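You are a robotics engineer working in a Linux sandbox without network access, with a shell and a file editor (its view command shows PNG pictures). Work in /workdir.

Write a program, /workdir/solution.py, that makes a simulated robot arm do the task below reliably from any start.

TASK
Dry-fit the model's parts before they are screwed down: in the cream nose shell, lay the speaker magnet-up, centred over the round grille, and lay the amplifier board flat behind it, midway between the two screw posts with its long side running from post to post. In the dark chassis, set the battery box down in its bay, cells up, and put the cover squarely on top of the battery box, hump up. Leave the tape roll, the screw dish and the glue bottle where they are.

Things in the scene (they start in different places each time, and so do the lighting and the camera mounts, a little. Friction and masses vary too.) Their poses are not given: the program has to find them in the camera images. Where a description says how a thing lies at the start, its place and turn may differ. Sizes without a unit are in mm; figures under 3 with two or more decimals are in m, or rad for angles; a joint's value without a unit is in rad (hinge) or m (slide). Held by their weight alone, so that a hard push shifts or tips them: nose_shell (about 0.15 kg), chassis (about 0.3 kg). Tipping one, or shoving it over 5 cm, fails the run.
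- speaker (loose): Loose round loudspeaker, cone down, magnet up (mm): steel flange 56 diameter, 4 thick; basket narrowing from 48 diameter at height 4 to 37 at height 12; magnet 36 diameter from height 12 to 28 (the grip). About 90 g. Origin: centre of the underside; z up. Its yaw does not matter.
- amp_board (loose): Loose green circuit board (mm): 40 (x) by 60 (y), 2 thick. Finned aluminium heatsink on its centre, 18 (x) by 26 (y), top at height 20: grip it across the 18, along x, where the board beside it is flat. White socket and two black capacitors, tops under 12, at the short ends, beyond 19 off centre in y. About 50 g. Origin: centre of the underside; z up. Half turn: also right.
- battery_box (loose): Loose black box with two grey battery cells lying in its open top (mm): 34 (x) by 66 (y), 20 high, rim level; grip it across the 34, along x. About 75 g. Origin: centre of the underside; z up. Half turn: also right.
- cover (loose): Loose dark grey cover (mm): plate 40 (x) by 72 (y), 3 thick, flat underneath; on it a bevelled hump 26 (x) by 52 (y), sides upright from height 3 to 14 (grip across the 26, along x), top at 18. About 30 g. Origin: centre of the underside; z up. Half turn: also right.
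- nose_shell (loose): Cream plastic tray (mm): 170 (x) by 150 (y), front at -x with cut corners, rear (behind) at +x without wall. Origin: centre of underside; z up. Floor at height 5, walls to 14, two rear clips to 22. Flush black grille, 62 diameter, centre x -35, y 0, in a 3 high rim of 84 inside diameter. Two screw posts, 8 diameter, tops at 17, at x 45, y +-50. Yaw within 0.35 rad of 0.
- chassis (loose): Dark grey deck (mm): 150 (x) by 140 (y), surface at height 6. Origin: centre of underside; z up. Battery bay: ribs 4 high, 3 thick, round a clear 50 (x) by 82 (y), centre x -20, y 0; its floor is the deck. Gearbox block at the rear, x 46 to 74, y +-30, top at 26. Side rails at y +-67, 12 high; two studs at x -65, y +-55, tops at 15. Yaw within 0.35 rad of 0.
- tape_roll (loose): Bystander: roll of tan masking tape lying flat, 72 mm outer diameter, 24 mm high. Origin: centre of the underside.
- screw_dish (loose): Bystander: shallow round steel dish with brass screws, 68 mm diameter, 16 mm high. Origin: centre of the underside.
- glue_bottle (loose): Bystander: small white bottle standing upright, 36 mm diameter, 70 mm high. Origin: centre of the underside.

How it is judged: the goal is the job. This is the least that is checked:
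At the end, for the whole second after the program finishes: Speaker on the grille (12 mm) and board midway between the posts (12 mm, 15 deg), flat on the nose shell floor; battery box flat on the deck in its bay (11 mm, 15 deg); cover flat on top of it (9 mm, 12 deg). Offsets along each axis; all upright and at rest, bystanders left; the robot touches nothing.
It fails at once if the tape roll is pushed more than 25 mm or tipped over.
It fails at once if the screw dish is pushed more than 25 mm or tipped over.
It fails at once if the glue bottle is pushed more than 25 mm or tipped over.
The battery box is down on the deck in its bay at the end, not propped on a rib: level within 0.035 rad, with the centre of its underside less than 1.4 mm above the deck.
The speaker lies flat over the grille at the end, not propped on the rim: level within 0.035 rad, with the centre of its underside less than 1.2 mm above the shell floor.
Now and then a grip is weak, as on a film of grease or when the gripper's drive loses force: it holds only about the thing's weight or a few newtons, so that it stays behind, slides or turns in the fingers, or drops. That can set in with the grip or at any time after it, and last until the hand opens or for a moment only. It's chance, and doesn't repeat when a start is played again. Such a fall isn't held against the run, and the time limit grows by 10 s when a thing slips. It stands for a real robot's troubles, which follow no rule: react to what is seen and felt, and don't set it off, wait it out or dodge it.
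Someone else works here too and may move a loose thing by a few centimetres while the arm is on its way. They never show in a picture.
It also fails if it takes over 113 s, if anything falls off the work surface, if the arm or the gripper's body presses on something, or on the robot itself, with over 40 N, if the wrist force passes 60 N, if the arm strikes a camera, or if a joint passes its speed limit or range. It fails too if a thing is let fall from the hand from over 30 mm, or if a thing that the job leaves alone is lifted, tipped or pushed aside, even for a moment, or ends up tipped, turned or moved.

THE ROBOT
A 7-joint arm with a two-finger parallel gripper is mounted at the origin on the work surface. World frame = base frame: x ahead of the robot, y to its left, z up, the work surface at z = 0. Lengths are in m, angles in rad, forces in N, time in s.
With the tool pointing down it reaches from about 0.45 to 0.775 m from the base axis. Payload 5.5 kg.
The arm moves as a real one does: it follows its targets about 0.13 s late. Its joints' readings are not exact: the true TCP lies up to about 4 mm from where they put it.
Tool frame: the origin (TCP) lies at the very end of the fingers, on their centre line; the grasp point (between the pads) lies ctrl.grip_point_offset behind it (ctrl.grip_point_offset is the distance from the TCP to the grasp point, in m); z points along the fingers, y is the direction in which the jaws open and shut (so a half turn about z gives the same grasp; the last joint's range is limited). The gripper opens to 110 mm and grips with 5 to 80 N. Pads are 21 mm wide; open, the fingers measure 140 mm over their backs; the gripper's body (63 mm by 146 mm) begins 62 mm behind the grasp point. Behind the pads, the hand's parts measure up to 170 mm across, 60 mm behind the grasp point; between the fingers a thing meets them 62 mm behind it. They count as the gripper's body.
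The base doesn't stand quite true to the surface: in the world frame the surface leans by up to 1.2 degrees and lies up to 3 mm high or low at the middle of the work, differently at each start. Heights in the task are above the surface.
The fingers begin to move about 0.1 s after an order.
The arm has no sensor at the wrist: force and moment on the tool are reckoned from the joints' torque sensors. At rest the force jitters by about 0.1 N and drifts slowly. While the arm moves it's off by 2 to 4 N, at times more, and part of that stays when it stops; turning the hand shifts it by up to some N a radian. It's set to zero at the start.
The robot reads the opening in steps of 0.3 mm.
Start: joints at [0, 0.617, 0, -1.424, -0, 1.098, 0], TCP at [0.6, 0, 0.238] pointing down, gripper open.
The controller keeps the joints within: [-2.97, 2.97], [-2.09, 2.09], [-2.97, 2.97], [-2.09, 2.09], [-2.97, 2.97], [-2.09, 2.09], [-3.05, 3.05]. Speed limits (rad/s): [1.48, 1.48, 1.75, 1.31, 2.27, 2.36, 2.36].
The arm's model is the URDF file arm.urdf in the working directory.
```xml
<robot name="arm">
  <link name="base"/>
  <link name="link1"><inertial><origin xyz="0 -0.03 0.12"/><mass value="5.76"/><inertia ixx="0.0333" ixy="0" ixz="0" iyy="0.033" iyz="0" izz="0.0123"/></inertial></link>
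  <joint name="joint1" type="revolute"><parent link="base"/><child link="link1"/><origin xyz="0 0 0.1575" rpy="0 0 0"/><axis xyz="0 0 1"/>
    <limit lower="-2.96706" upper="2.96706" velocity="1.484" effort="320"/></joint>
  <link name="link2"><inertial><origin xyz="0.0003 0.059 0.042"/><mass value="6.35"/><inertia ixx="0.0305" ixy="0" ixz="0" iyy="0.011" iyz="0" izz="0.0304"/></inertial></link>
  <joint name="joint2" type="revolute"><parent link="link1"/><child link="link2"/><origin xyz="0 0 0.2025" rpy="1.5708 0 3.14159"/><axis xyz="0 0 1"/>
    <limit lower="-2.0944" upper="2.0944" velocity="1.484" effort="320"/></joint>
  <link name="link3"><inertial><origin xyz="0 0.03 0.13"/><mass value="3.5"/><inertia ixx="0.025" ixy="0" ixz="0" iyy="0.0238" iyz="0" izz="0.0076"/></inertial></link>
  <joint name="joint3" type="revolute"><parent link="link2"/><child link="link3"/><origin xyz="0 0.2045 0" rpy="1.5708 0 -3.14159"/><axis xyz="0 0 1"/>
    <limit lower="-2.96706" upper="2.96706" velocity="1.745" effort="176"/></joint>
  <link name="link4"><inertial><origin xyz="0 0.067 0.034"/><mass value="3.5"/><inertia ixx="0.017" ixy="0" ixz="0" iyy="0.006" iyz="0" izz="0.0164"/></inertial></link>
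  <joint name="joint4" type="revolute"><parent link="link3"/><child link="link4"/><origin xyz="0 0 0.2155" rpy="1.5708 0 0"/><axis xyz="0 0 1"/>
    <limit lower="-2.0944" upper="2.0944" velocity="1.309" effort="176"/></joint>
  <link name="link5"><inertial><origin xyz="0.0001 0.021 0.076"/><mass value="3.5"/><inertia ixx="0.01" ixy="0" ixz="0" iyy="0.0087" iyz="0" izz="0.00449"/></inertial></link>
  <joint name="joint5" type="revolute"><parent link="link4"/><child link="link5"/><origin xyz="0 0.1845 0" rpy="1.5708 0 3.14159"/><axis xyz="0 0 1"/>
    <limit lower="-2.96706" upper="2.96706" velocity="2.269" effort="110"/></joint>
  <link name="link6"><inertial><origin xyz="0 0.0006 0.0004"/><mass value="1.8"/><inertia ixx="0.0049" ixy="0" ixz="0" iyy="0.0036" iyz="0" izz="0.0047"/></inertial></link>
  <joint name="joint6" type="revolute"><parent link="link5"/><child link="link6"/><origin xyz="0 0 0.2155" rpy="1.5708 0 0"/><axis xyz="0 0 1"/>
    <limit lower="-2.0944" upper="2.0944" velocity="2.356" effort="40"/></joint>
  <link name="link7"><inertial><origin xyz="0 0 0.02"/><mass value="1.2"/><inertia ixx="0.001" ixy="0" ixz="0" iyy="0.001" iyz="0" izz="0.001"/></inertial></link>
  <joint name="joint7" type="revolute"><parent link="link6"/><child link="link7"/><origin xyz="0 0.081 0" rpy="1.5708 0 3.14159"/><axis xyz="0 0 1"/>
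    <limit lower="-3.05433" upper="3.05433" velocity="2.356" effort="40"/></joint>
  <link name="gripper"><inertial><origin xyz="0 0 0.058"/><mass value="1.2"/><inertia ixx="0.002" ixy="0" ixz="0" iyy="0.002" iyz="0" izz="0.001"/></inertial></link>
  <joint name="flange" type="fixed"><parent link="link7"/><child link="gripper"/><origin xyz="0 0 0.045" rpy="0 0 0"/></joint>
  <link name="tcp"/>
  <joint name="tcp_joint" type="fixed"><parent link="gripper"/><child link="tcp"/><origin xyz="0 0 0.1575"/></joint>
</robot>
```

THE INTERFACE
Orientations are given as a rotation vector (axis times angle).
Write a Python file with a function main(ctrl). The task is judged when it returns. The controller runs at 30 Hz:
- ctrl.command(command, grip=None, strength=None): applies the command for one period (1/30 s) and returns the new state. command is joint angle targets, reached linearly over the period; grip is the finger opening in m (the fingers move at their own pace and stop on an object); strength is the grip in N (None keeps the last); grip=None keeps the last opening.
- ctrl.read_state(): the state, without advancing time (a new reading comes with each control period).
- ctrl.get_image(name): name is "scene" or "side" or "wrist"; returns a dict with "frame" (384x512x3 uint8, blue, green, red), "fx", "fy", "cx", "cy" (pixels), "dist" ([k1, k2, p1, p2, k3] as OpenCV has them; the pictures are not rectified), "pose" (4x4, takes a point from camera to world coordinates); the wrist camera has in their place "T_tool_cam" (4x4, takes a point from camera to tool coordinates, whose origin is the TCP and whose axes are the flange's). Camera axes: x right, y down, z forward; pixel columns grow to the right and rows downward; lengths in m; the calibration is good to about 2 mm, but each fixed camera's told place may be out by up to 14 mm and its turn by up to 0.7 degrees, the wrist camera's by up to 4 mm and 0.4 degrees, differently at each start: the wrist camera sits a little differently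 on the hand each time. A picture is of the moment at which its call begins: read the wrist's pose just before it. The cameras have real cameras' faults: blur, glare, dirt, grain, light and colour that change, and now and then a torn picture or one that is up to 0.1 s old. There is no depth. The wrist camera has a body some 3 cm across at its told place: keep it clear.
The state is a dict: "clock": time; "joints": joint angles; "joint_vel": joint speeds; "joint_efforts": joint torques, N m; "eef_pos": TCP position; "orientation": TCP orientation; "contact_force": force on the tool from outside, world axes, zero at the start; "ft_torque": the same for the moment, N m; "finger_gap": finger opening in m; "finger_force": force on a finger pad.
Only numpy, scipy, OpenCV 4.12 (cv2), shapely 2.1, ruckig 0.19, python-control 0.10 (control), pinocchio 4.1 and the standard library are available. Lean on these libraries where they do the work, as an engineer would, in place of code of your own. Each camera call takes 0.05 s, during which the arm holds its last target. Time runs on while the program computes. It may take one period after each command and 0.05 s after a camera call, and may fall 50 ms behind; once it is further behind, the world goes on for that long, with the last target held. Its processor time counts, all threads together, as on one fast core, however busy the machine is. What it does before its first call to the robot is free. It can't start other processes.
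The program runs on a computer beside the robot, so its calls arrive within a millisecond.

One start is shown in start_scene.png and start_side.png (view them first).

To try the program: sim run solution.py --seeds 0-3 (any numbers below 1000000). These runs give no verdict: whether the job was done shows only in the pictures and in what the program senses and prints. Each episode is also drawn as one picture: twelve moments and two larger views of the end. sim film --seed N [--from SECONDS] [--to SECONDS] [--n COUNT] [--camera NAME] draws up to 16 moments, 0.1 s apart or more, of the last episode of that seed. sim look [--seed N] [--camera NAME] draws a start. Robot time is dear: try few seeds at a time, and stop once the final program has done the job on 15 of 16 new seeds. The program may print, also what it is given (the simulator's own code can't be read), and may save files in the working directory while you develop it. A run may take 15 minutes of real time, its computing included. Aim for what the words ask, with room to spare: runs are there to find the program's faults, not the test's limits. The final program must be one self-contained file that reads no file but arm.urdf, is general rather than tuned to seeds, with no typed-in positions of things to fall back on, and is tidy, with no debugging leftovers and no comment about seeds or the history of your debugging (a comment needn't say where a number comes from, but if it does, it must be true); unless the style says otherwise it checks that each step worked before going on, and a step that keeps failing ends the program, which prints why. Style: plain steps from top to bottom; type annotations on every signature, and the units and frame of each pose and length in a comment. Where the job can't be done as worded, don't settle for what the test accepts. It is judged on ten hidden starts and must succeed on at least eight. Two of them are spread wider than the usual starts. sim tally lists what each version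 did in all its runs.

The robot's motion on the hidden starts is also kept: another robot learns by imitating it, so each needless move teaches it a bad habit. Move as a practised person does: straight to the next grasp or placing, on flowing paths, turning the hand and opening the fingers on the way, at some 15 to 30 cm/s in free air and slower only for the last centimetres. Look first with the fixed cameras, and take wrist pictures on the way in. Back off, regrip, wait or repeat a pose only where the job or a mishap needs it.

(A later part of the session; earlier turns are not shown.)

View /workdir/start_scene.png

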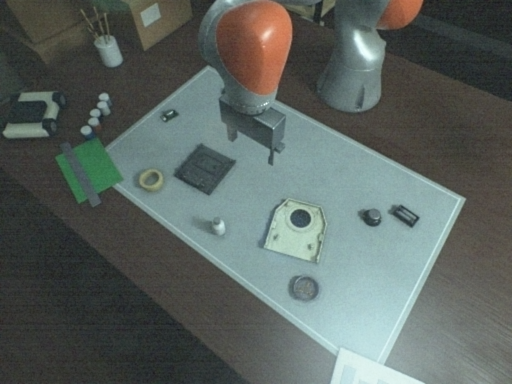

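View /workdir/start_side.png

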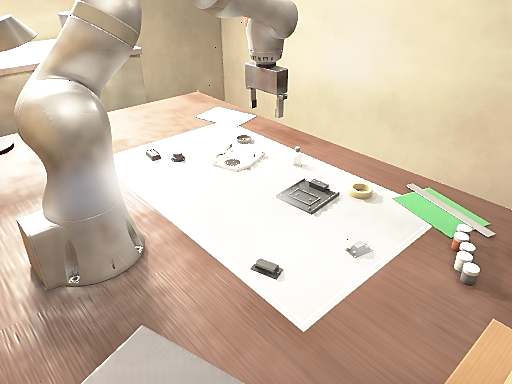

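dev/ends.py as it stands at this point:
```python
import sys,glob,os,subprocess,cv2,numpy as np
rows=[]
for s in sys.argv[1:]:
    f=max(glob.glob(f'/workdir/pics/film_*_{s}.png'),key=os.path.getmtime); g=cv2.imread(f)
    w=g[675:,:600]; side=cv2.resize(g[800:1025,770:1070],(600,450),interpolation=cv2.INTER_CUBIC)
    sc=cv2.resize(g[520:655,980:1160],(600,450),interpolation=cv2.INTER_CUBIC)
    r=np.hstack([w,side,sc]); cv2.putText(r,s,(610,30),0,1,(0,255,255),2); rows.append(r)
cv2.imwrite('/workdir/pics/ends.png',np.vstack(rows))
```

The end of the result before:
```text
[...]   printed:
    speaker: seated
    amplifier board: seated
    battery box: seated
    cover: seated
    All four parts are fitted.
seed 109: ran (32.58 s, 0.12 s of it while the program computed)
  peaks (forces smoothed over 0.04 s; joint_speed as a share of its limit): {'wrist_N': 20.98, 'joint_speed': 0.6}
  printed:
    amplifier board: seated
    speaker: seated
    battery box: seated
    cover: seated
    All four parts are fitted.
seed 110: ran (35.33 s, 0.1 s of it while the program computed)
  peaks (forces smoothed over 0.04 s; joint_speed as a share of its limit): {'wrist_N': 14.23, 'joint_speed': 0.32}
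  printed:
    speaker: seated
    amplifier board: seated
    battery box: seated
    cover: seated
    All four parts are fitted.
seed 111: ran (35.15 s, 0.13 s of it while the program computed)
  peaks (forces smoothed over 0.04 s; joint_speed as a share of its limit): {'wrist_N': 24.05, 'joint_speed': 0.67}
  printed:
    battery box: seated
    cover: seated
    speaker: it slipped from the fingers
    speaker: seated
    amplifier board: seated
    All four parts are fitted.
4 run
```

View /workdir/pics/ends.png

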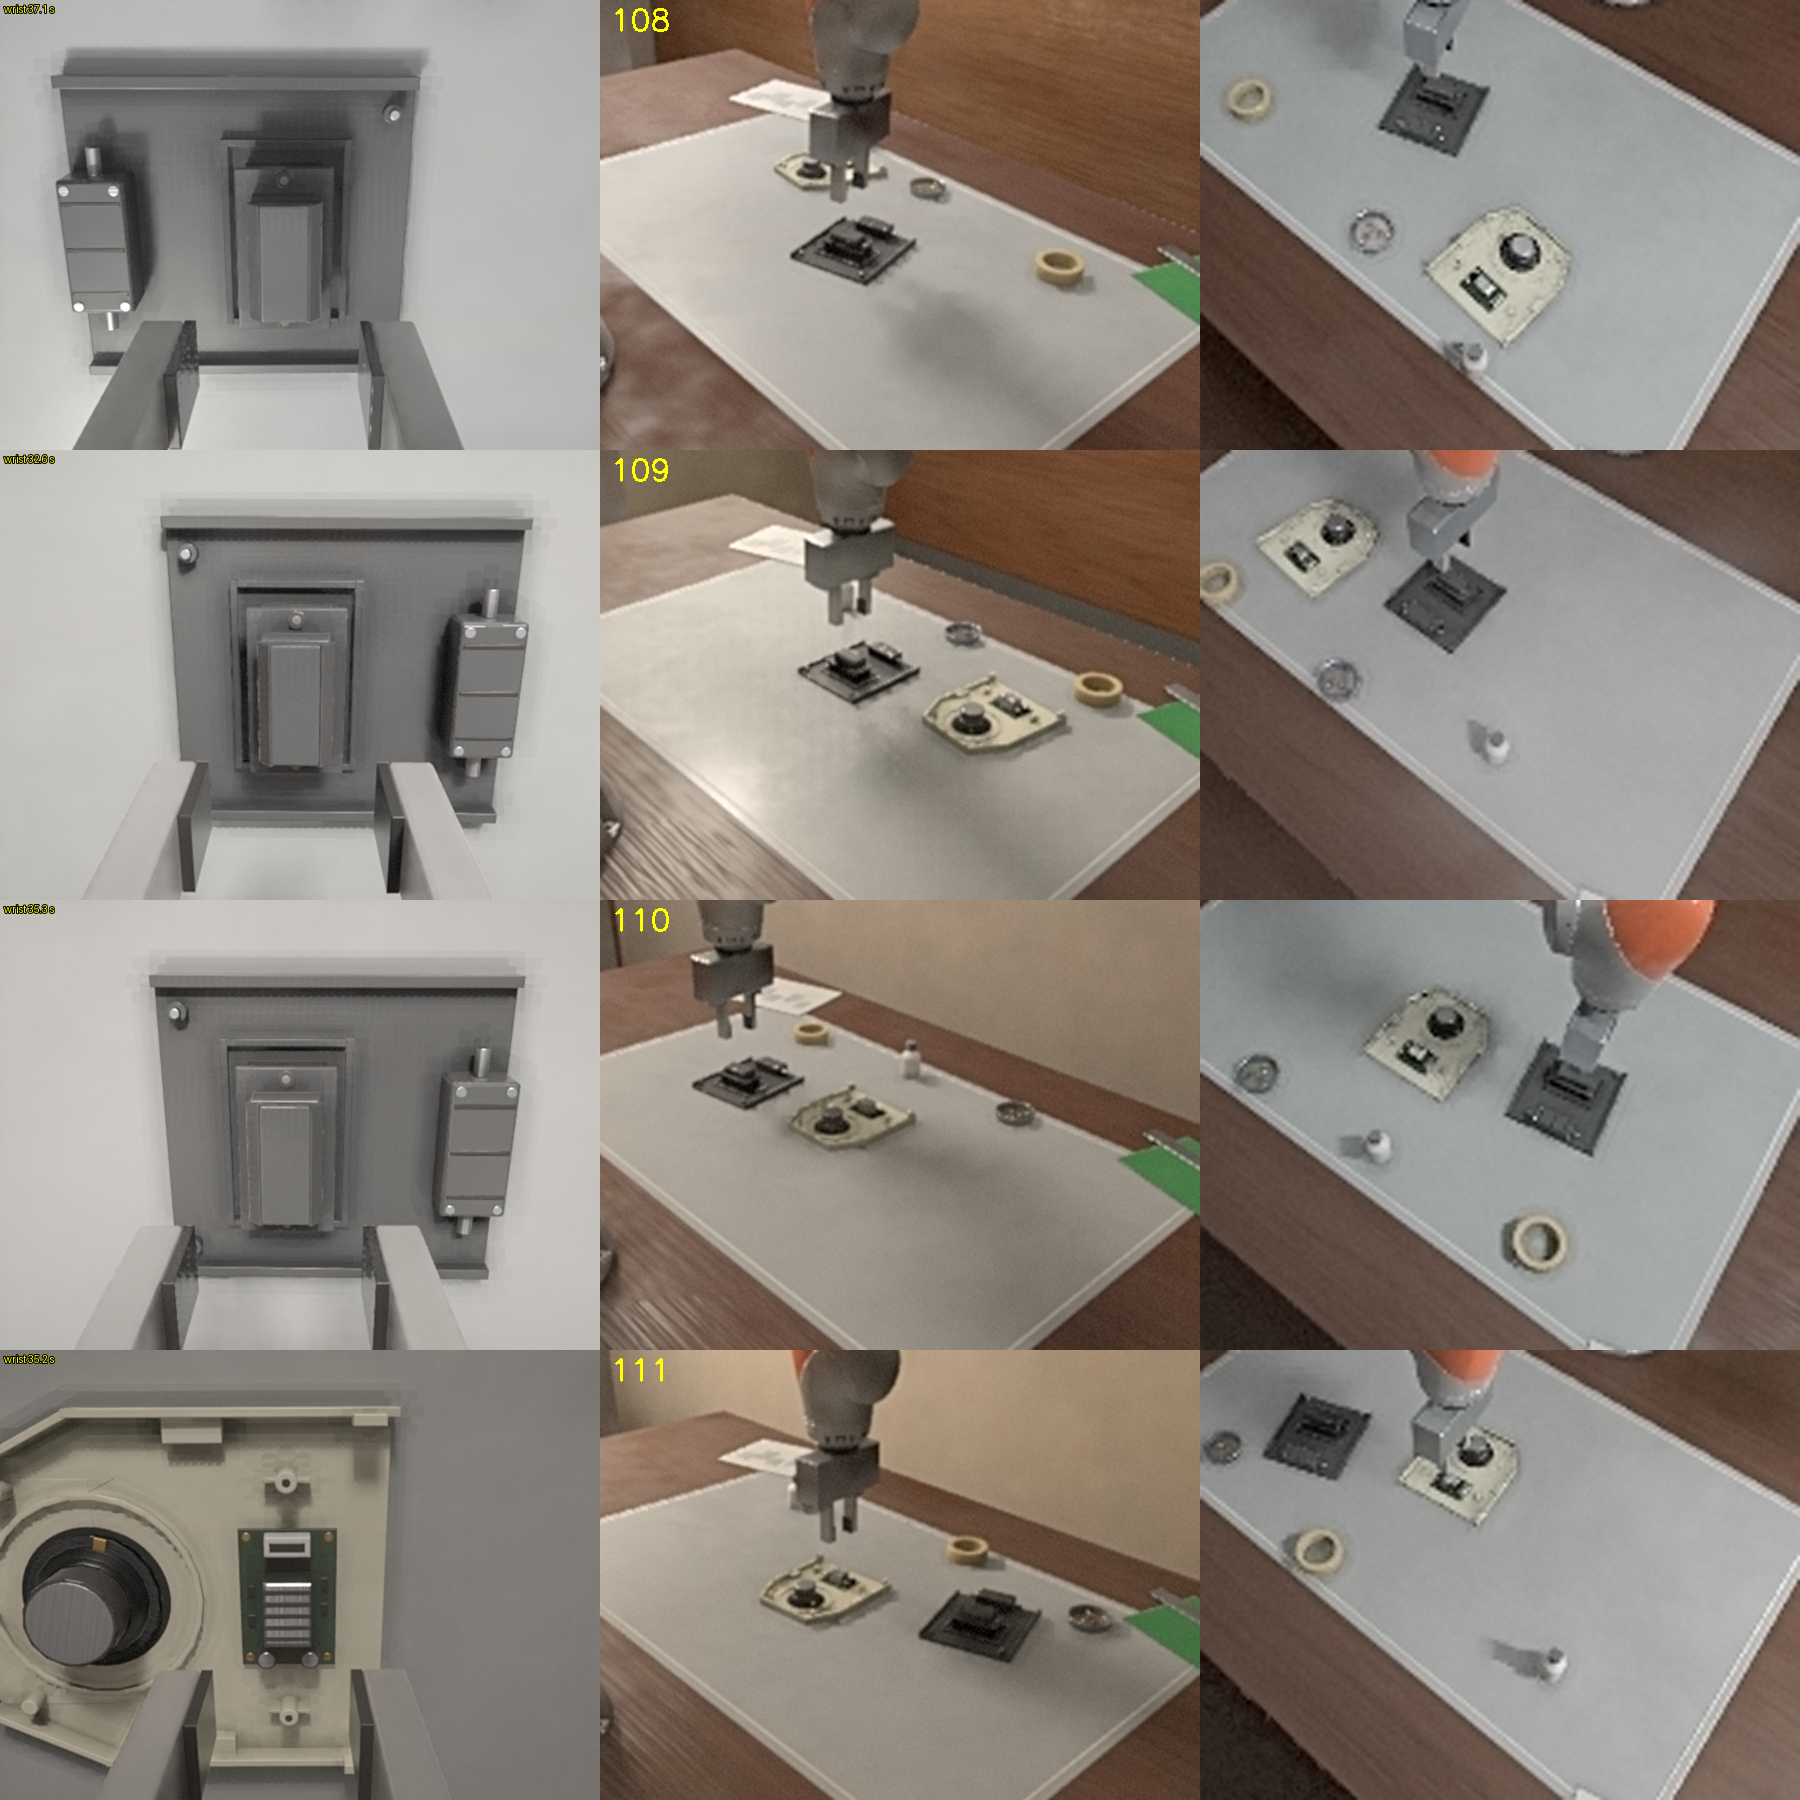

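```bash
cd /workdir && sim run solution.py --seeds 112-115 | grep -v drawn; python3 dev/ends.py 112 113 114 115; sim tally
```

View /workdir/pics/ends.png

```text
seed 112: ran (37.35 s, 0.07 s of it while the program computed)
  peaks (forces smoothed over 0.04 s; joint_speed as a share of its limit): {'wrist_N': 25.95, 'joint_speed': 0.57}
  printed:
    speaker: seated
    battery box: seated
    amplifier board: seated
    cover: it may not lie right, and is looked at from above
    cover: seated
    All four parts are fitted.
seed 113: ran (32.81 s, 0.21 s of it while the program computed)
  peaks (forces smoothed over 0.04 s; joint_speed as a share of its limit): {'wrist_N': 21.85, 'joint_speed': 0.68}
  printed:
    battery box: seated
    speaker: seated
    amplifier board: seated
    cover: seated
    All four parts are fitted.
seed 114: ran (28.18 s, 0.12 s of it while the program computed)
  peaks (forces smoothed over 0.04 s; joint_speed as a share of its limit): {'wrist_N': 21.08, 'joint_speed': 0.66}
  printed:
    amplifier board: seated
    speaker: seated
    battery box: the thing taken for it is no part
    Stopped: no camera shows the battery box.
seed 115: ran (30.42 s, 0.12 s of it while the program computed)
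  peaks (forces smoothed over 0.04 s; joint_speed as a share of its limit): {'wrist_N': 22.58, 'joint_speed': 0.56}
  printed:
    speaker: seated
    battery box: seated
    amplifier board: seated
    cover: seated
    All four parts are fitted.
4 run
version 1, dev/snap.py: 4 runs, on seeds 0-3; peak wrist force 0 N, highest fall 0 mm, largest shift of a thing to be left alone 0 mm
version 2, dev/snap.py: 16 runs, on seeds 4-19; peak wrist force 0 N, highest fall 0 mm, largest shift of a thing to be left alone 0 mm
version 3, dev/hover.py: 3 runs, on seeds 0,5,7; peak wrist force 4 N, highest fall 0 mm, largest shift of a thing to be left alone 0 mm
version 4, dev/run.py: 7 runs, on seeds 0-4; peak wrist force 315 N, highest fall 0 mm, largest shift of a thing to be left alone 0 mm
version 5, dev/run.py: 2 runs, on seeds 1-2; peak wrist force 27 N, highest fall 2 mm, largest shift of a thing to be left alone 0 mm
version 6, dev/run.py: 4 runs, on seeds 20-23; peak wrist force 24 N, highest fall 0 mm, largest shift of a thing to be left alone 0 mm
version 7, dev/fault.py: 2 runs, on seeds 21-22; peak wrist force 63 N, highest fall 71 mm, largest shift of a thing to be left alone 0 mm
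version 8, dev/fault.py: 3 runs, on seeds 22,24-25; peak wrist force 24 N, highest fall 66 mm, largest shift of a thing to be left alone 0 mm
version 9, dev/fault.py: 4 runs, on seeds 20,22,25-26; peak wrist force 27 N, highest fall 0 mm, largest shift of a thing to be left alone 0 mm
version 10, dev/run.py: 3 runs, on seeds 27-29; peak wrist force 25 N, highest fall 0 mm, largest shift of a thing to be left alone 0 mm
version 11, solution.py as it stands: 16 runs, on seeds 100-115; peak wrist force 26 N, highest fall 30 mm, largest shift of a thing to be left alone 0 mm
```

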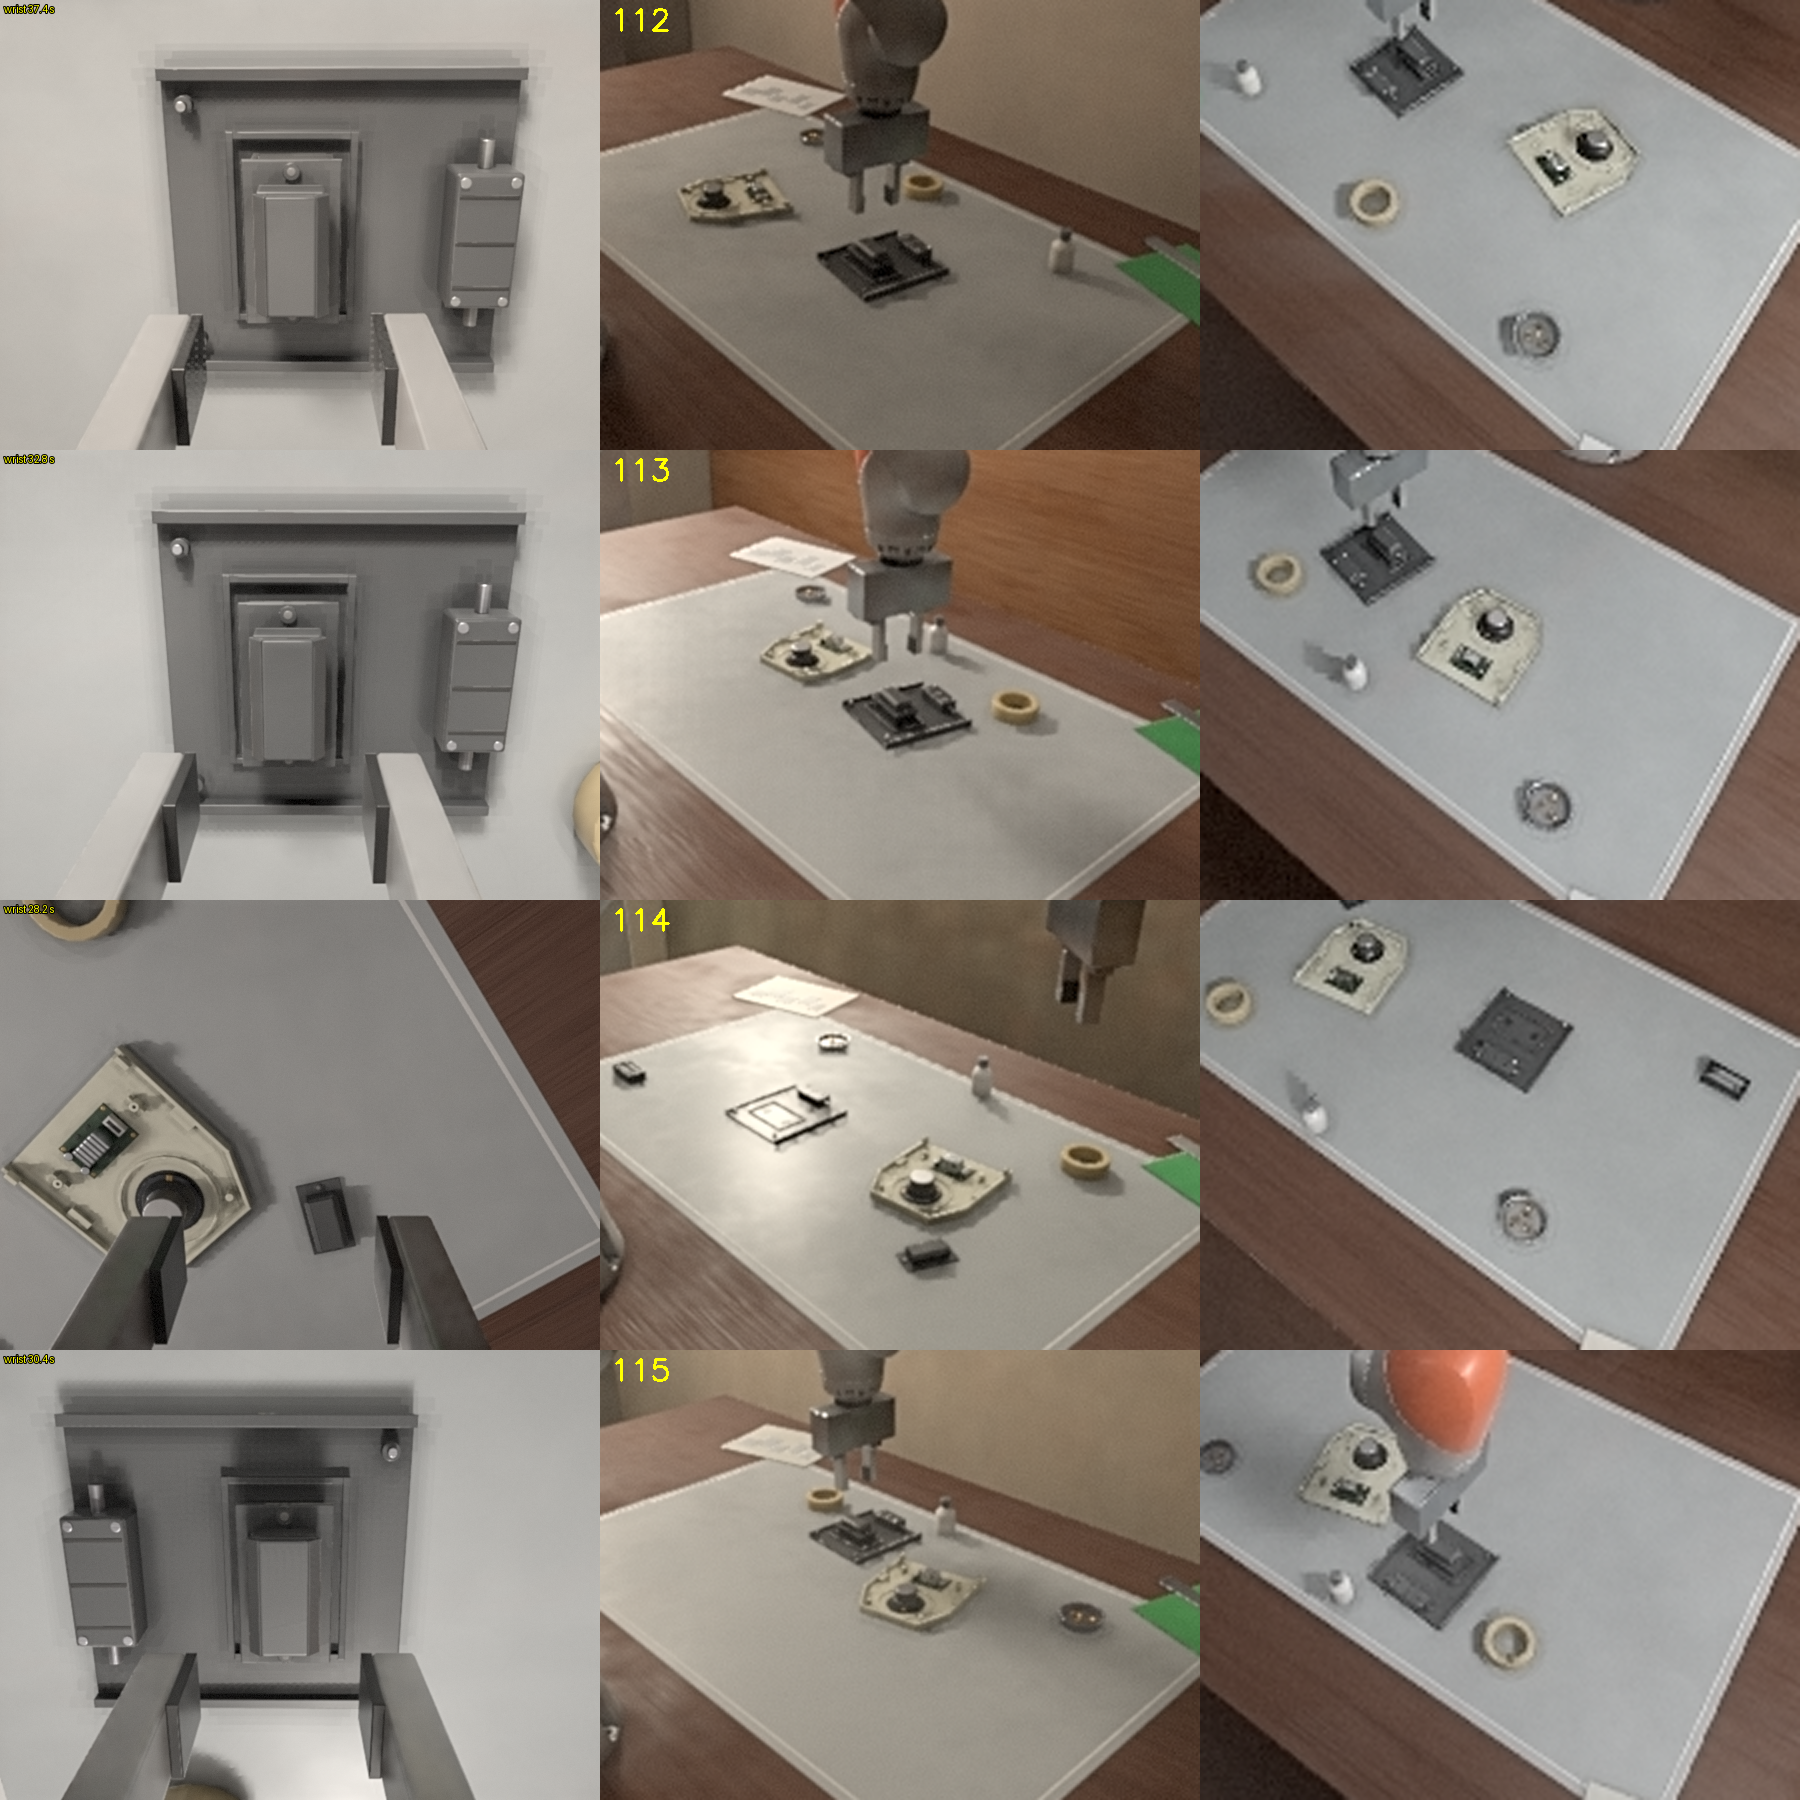

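```bash
cd /workdir && sim film --seed 112 --from 32.6 --to 35.6 --n 16 --camera wrist; sim film --seed 114 --from 16 --to 19.5 --n 16 --camera wrist; sim film --seed 104 --from 3 --to 7.5 --n 16 --camera wrist;  sim film --seed 105 --from 18 --to 27 --n 16 --camera wrist; sim film --seed 111 --from 16 --to 24 --n 16 --camera wrist; sim --help
```

```text
picture: /workdir/pics/part_1_112.png
picture: /workdir/pics/part_2_114.png
picture: /workdir/pics/part_3_104.png
picture: /workdir/pics/part_4_105.png
picture: /workdir/pics/part_5_111.png
usage: sim [-h] {run,look,film,tally} ...

positional arguments:
  {run,look,film,tally}

options:
  -h, --help            show this help message and exit
```

View /workdir/pics/part_1_112.png

View /workdir/pics/part_2_114.png

View /workdir/pics/part_3_104.png

View /workdir/pics/part_4_105.png

View /workdir/pics/part_5_111.png

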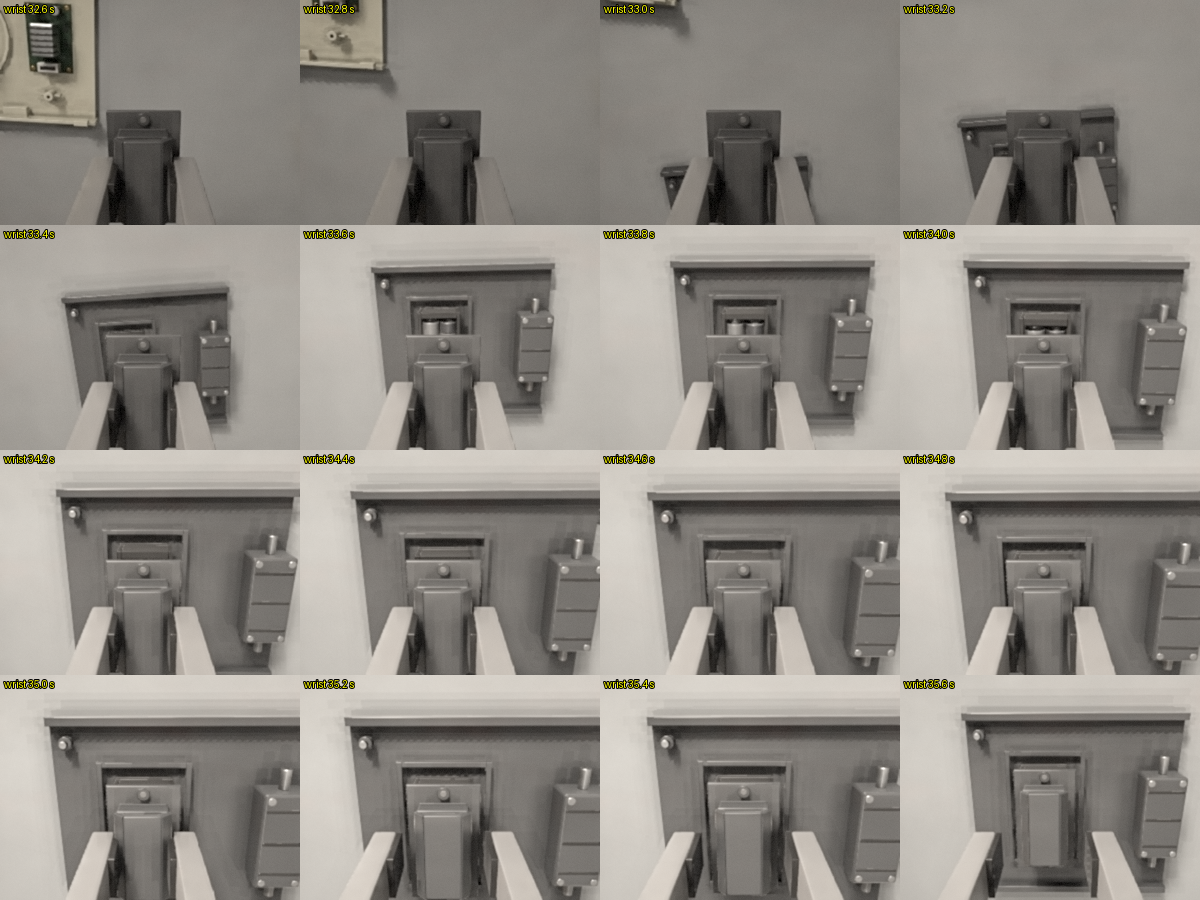

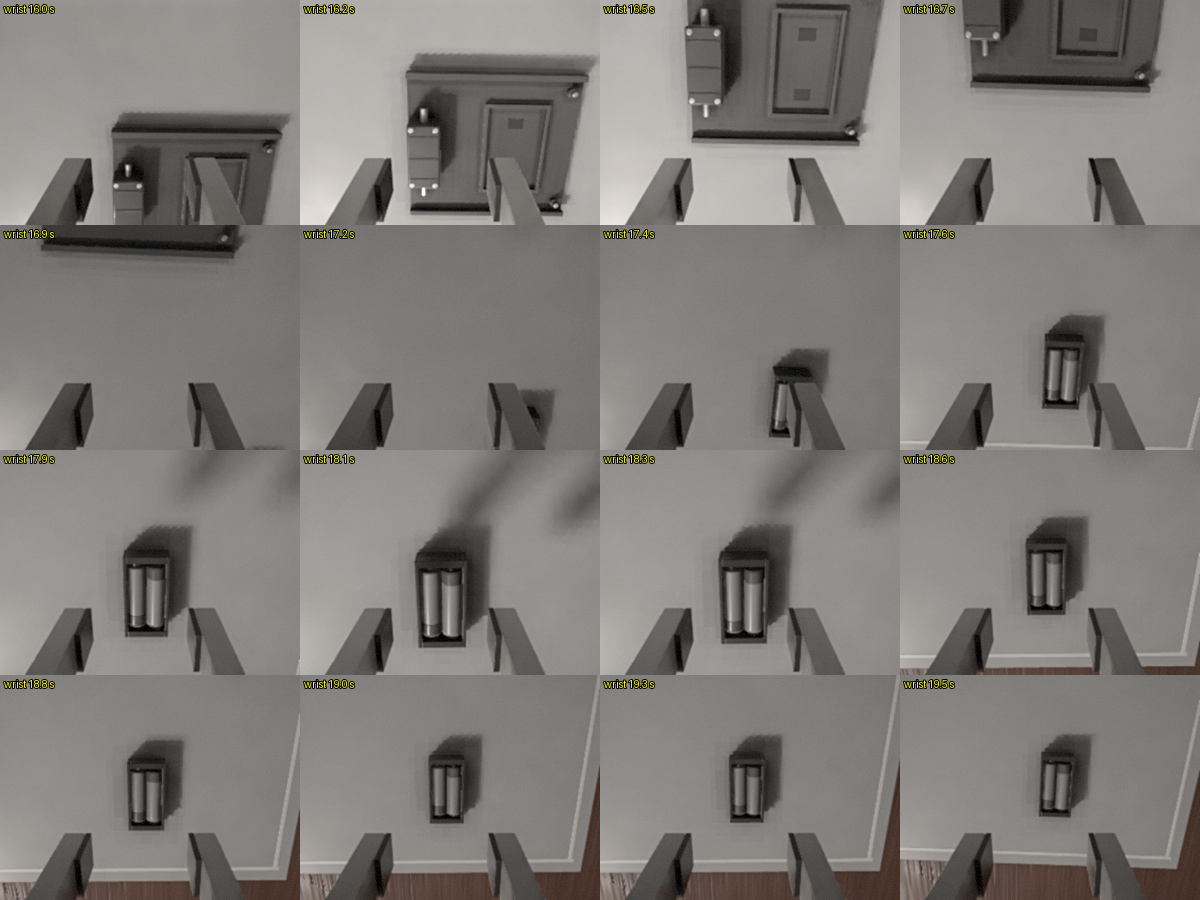

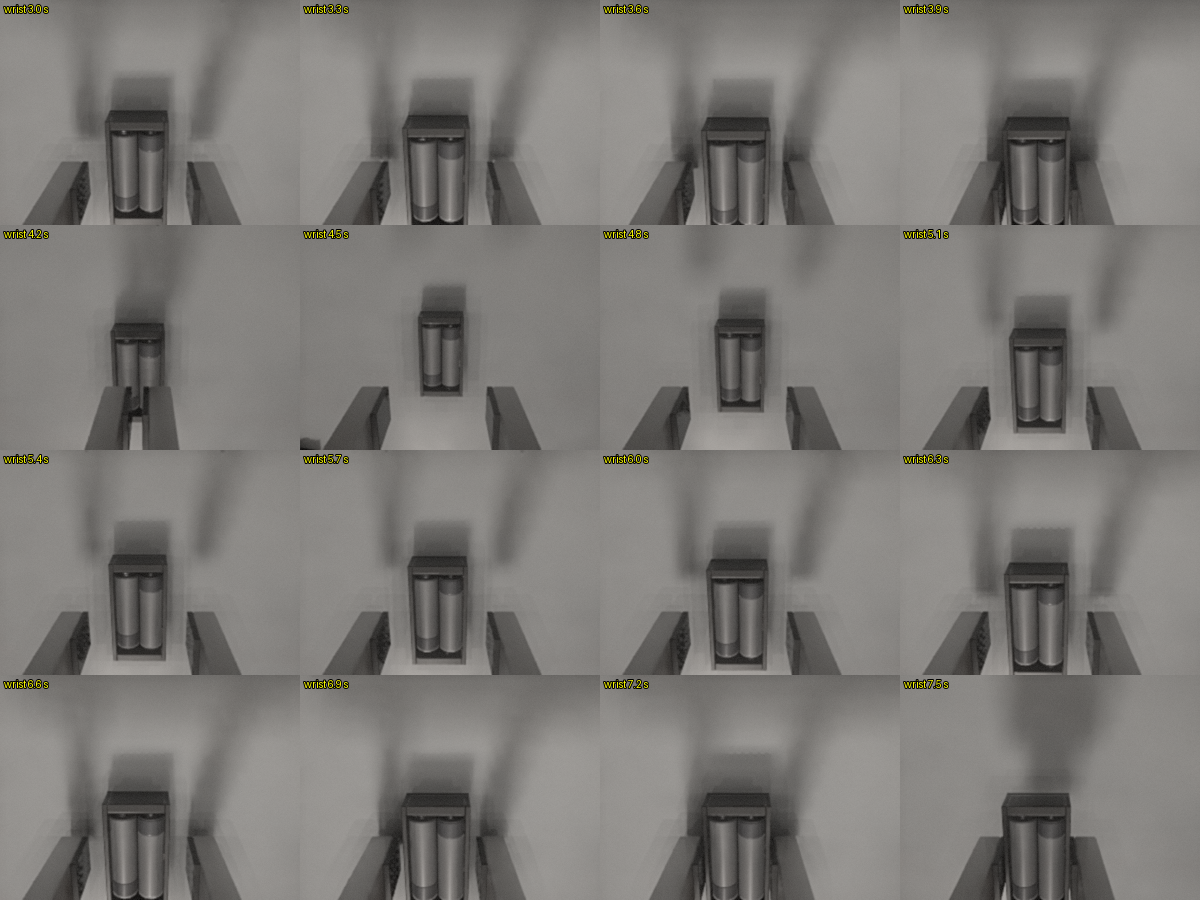

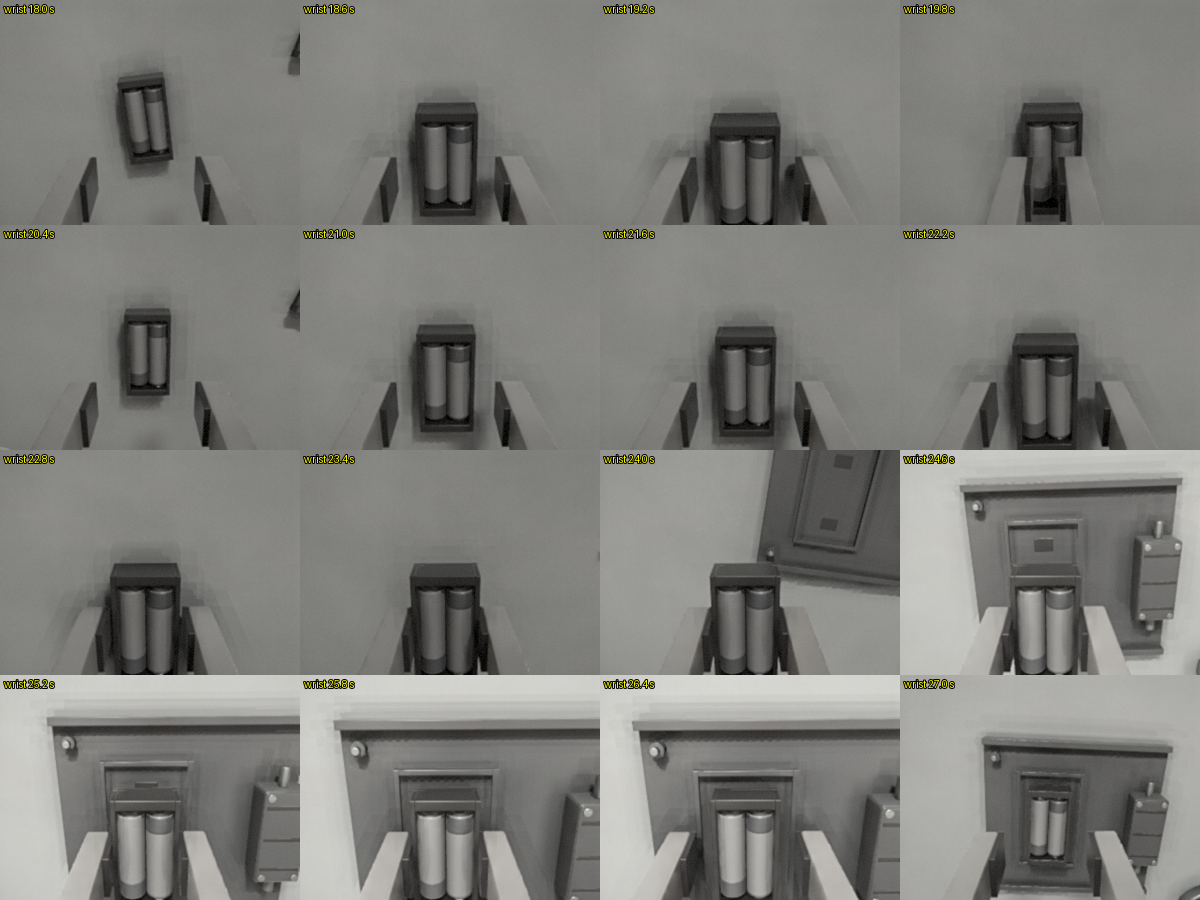

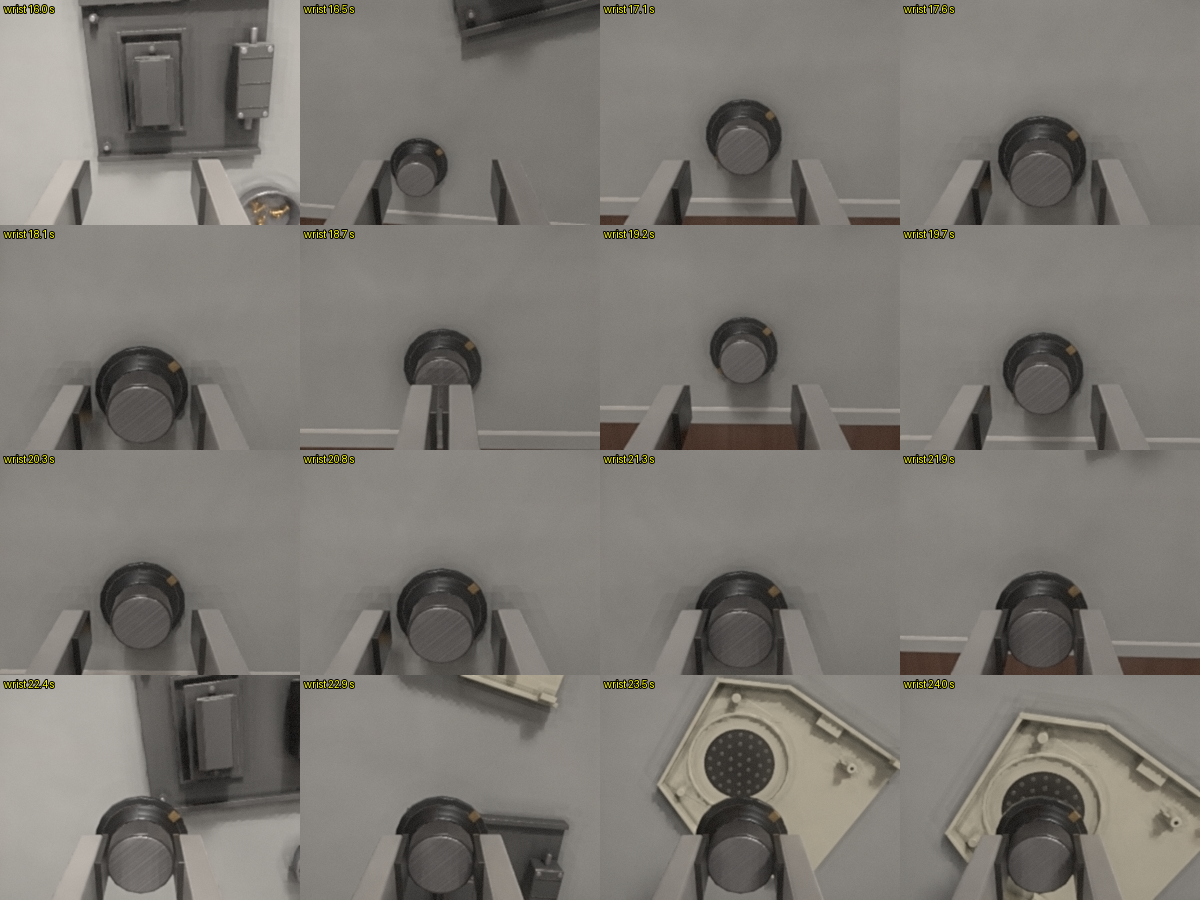

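```bash
cd /workdir && sim film --seed 105 --from 36.8 --to 39.8 --n 16 --camera wrist; sim film --seed 104 --from 3.8 --to 4.5 --n 8 --camera wrist;  sim film --seed 105 --from 19.3 --to 20.0 --n 8 --camera wrist; sim film --seed 111 --from 18.1 --to 18.8 --n 8 --camera wrist; python3 - <<'E'
import cv2,glob,os,numpy as np
f=sorted(glob.glob('/workdir/pics/part_*.png'),key=os.path.getmtime)[-4:]; print(f)
cv2.imwrite('/workdir/pics/r.png',np.vstack([cv2.imread(x) for x in f[1:]])); cv2.imwrite('/workdir/pics/r2.png',cv2.imread(f[0]))
E
```

View /workdir/pics/r.png

View /workdir/pics/r2.png

```text
picture: /workdir/pics/part_6_105.png
picture: /workdir/pics/part_7_104.png
picture: /workdir/pics/part_8_105.png
picture: /workdir/pics/part_9_111.png
['/workdir/pics/part_6_105.png', '/workdir/pics/part_7_104.png', '/workdir/pics/part_8_105.png', '/workdir/pics/part_9_111.png']
```

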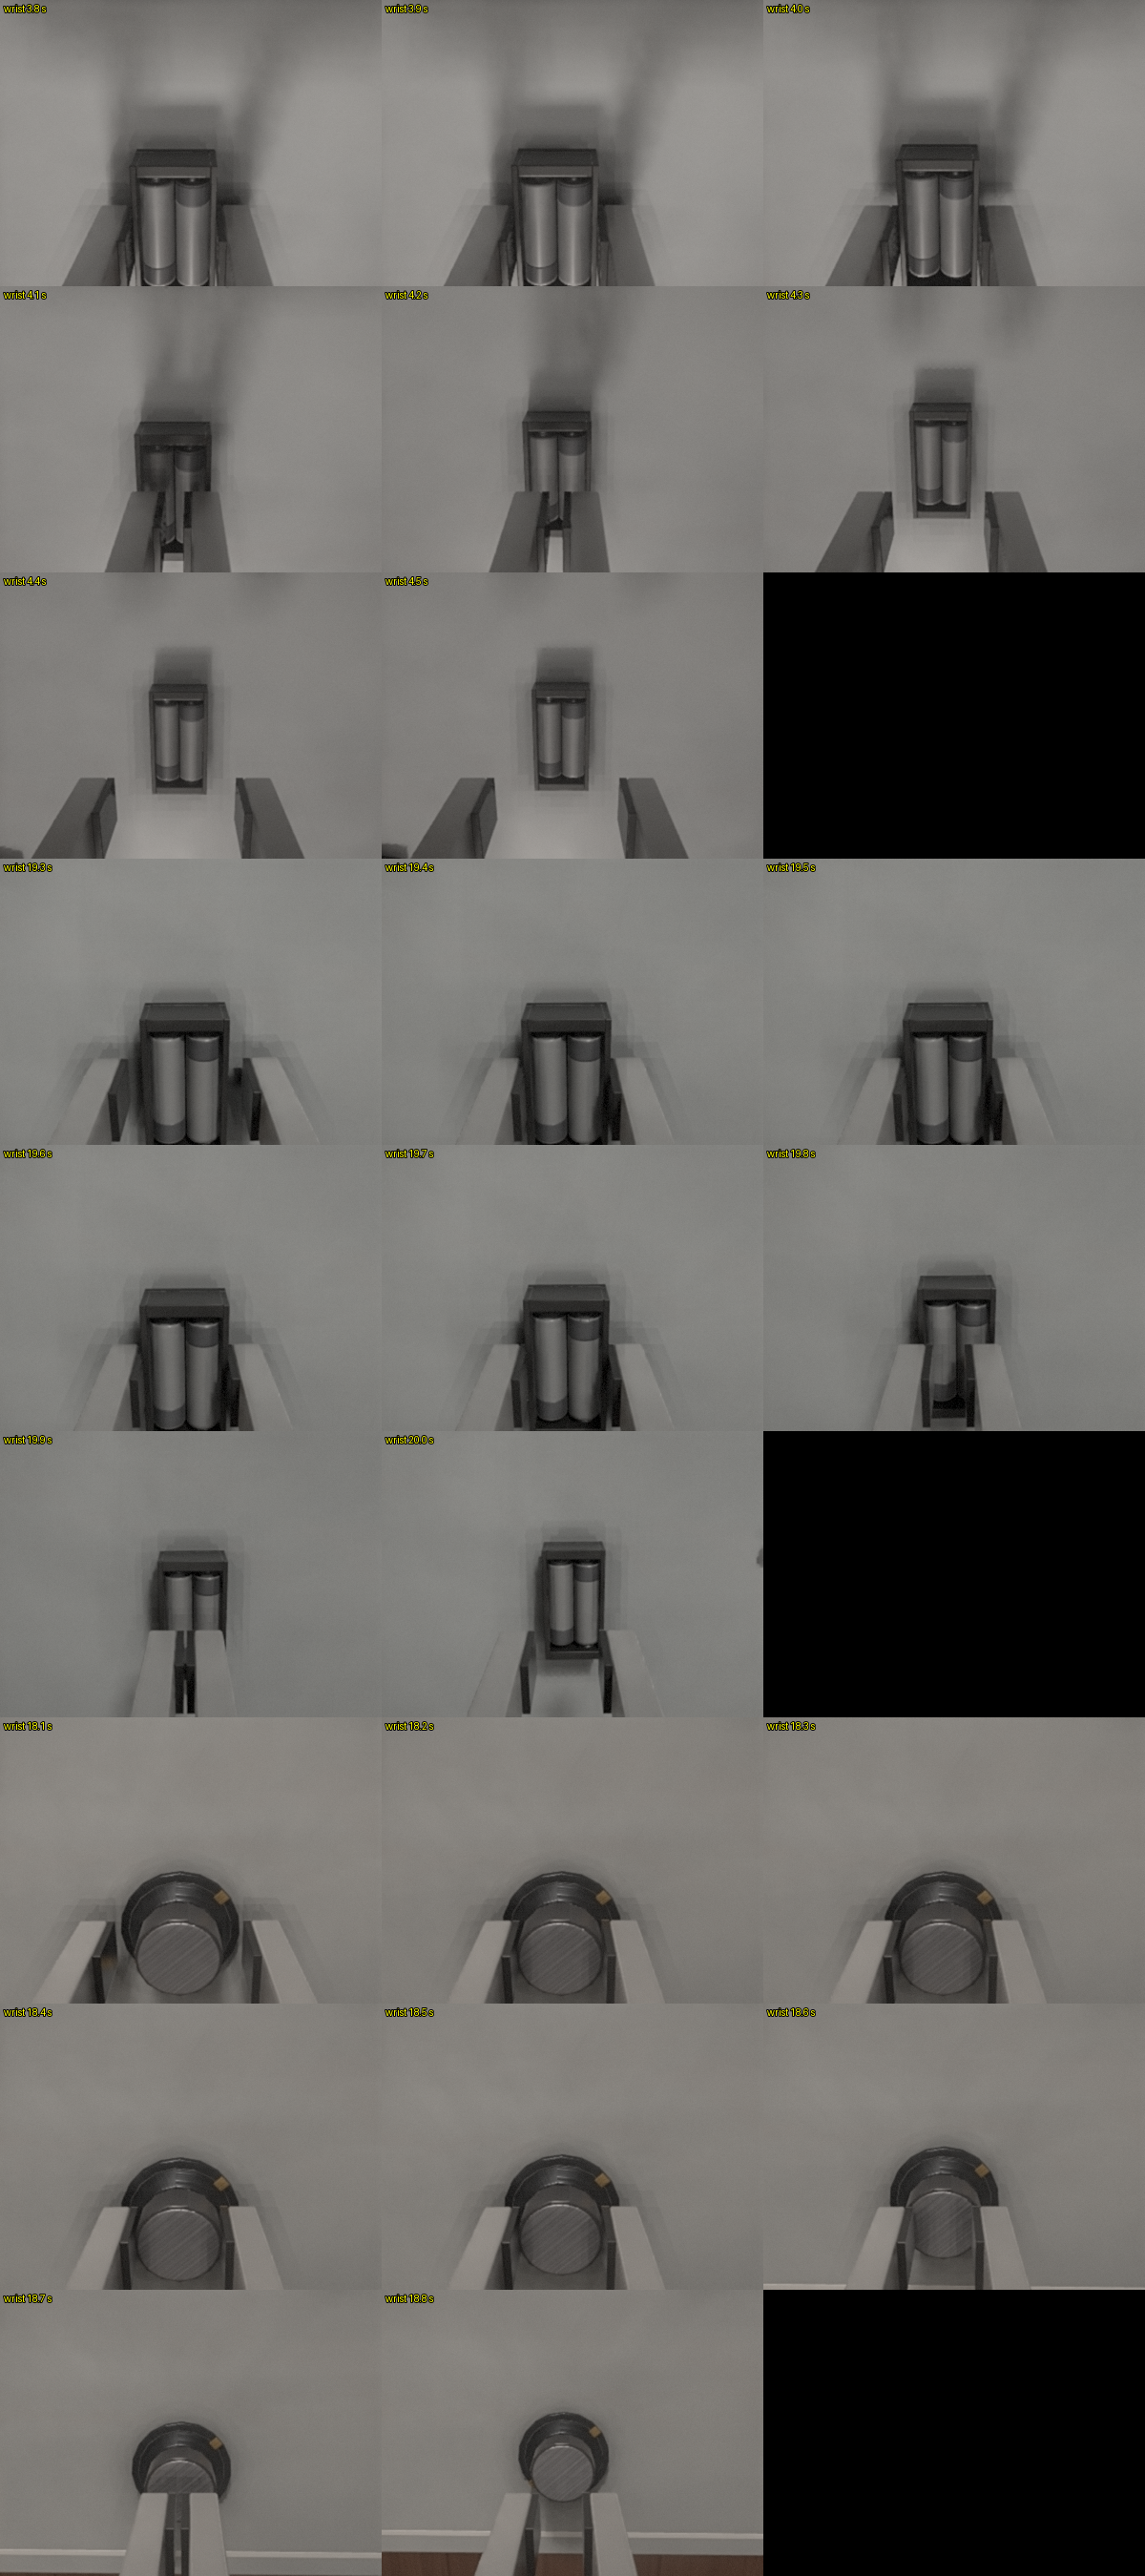

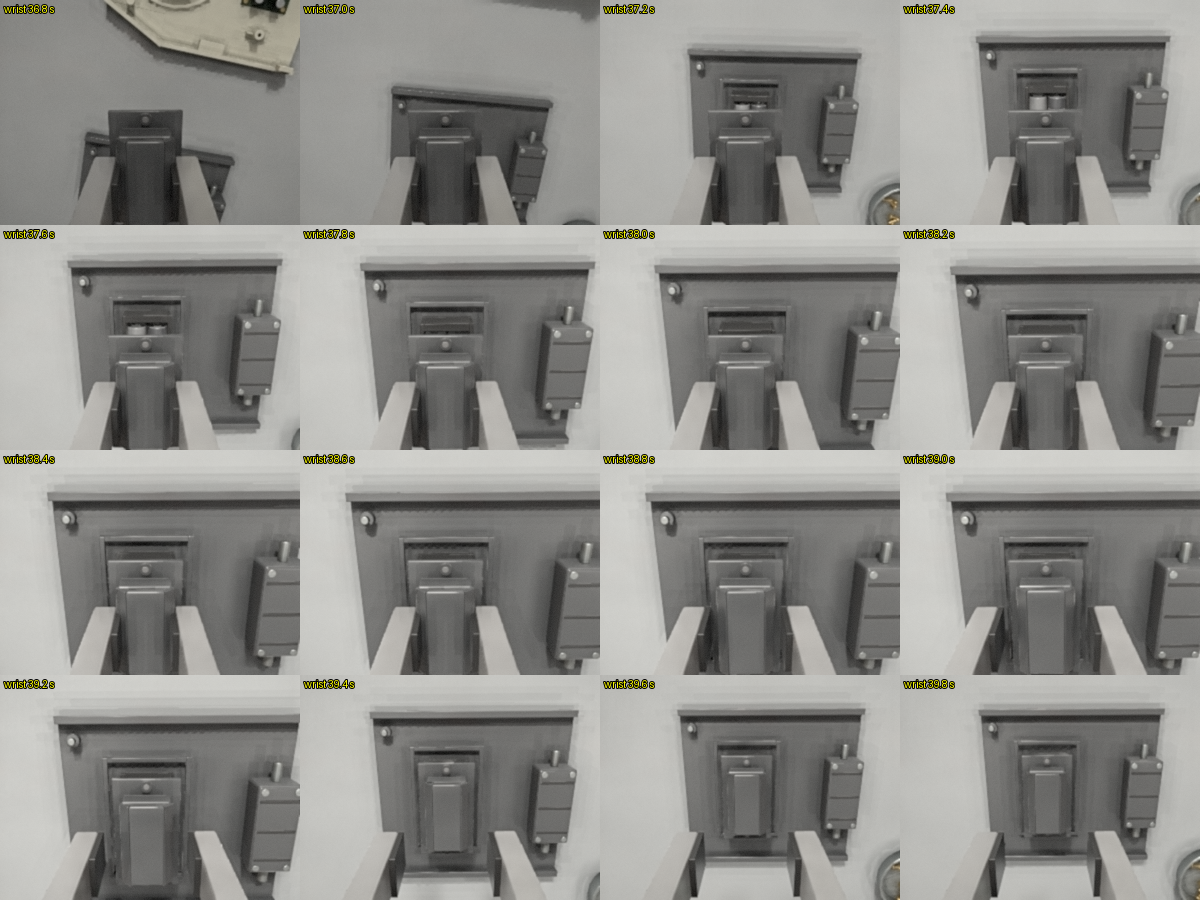

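```bash
cd /workdir && cat > dev/kymo.py <<'E'
import sys,subprocess,cv2,numpy as np,os,pickle
for a in sys.argv[1:]:
    s,T=a.split(':'); T=float(T); F=[]; t=0
    while t+3.0<T+1.5:
        hi=min(t+3.0,T); lo=hi-3.0
        o=subprocess.run(f'sim film --seed {s} --from {lo:.2f} --to {hi:.2f} --n 16 --camera wrist',shell=True,capture_output=True,text=True).stdout
        p=o.split('picture: ')[1].strip(); g=cv2.imread(p); os.remove(p)
        F+=[(lo+.2*k,g[k//4*225:k//4*225+225,k%4*300:k%4*300+300].copy()) for k in range(16) if lo+.2*k>=t-.01 and g.shape[0]>=k//4*225+225]
        t+=3.2
    pickle.dump(F,open(f'/workdir/data/k{s}.pkl','wb'))
E
time python3 dev/kymo.py 100:30.4; nproc
```

```text
4

real	0m16.151s
user	0m1.169s
sys	0m0.150s
```

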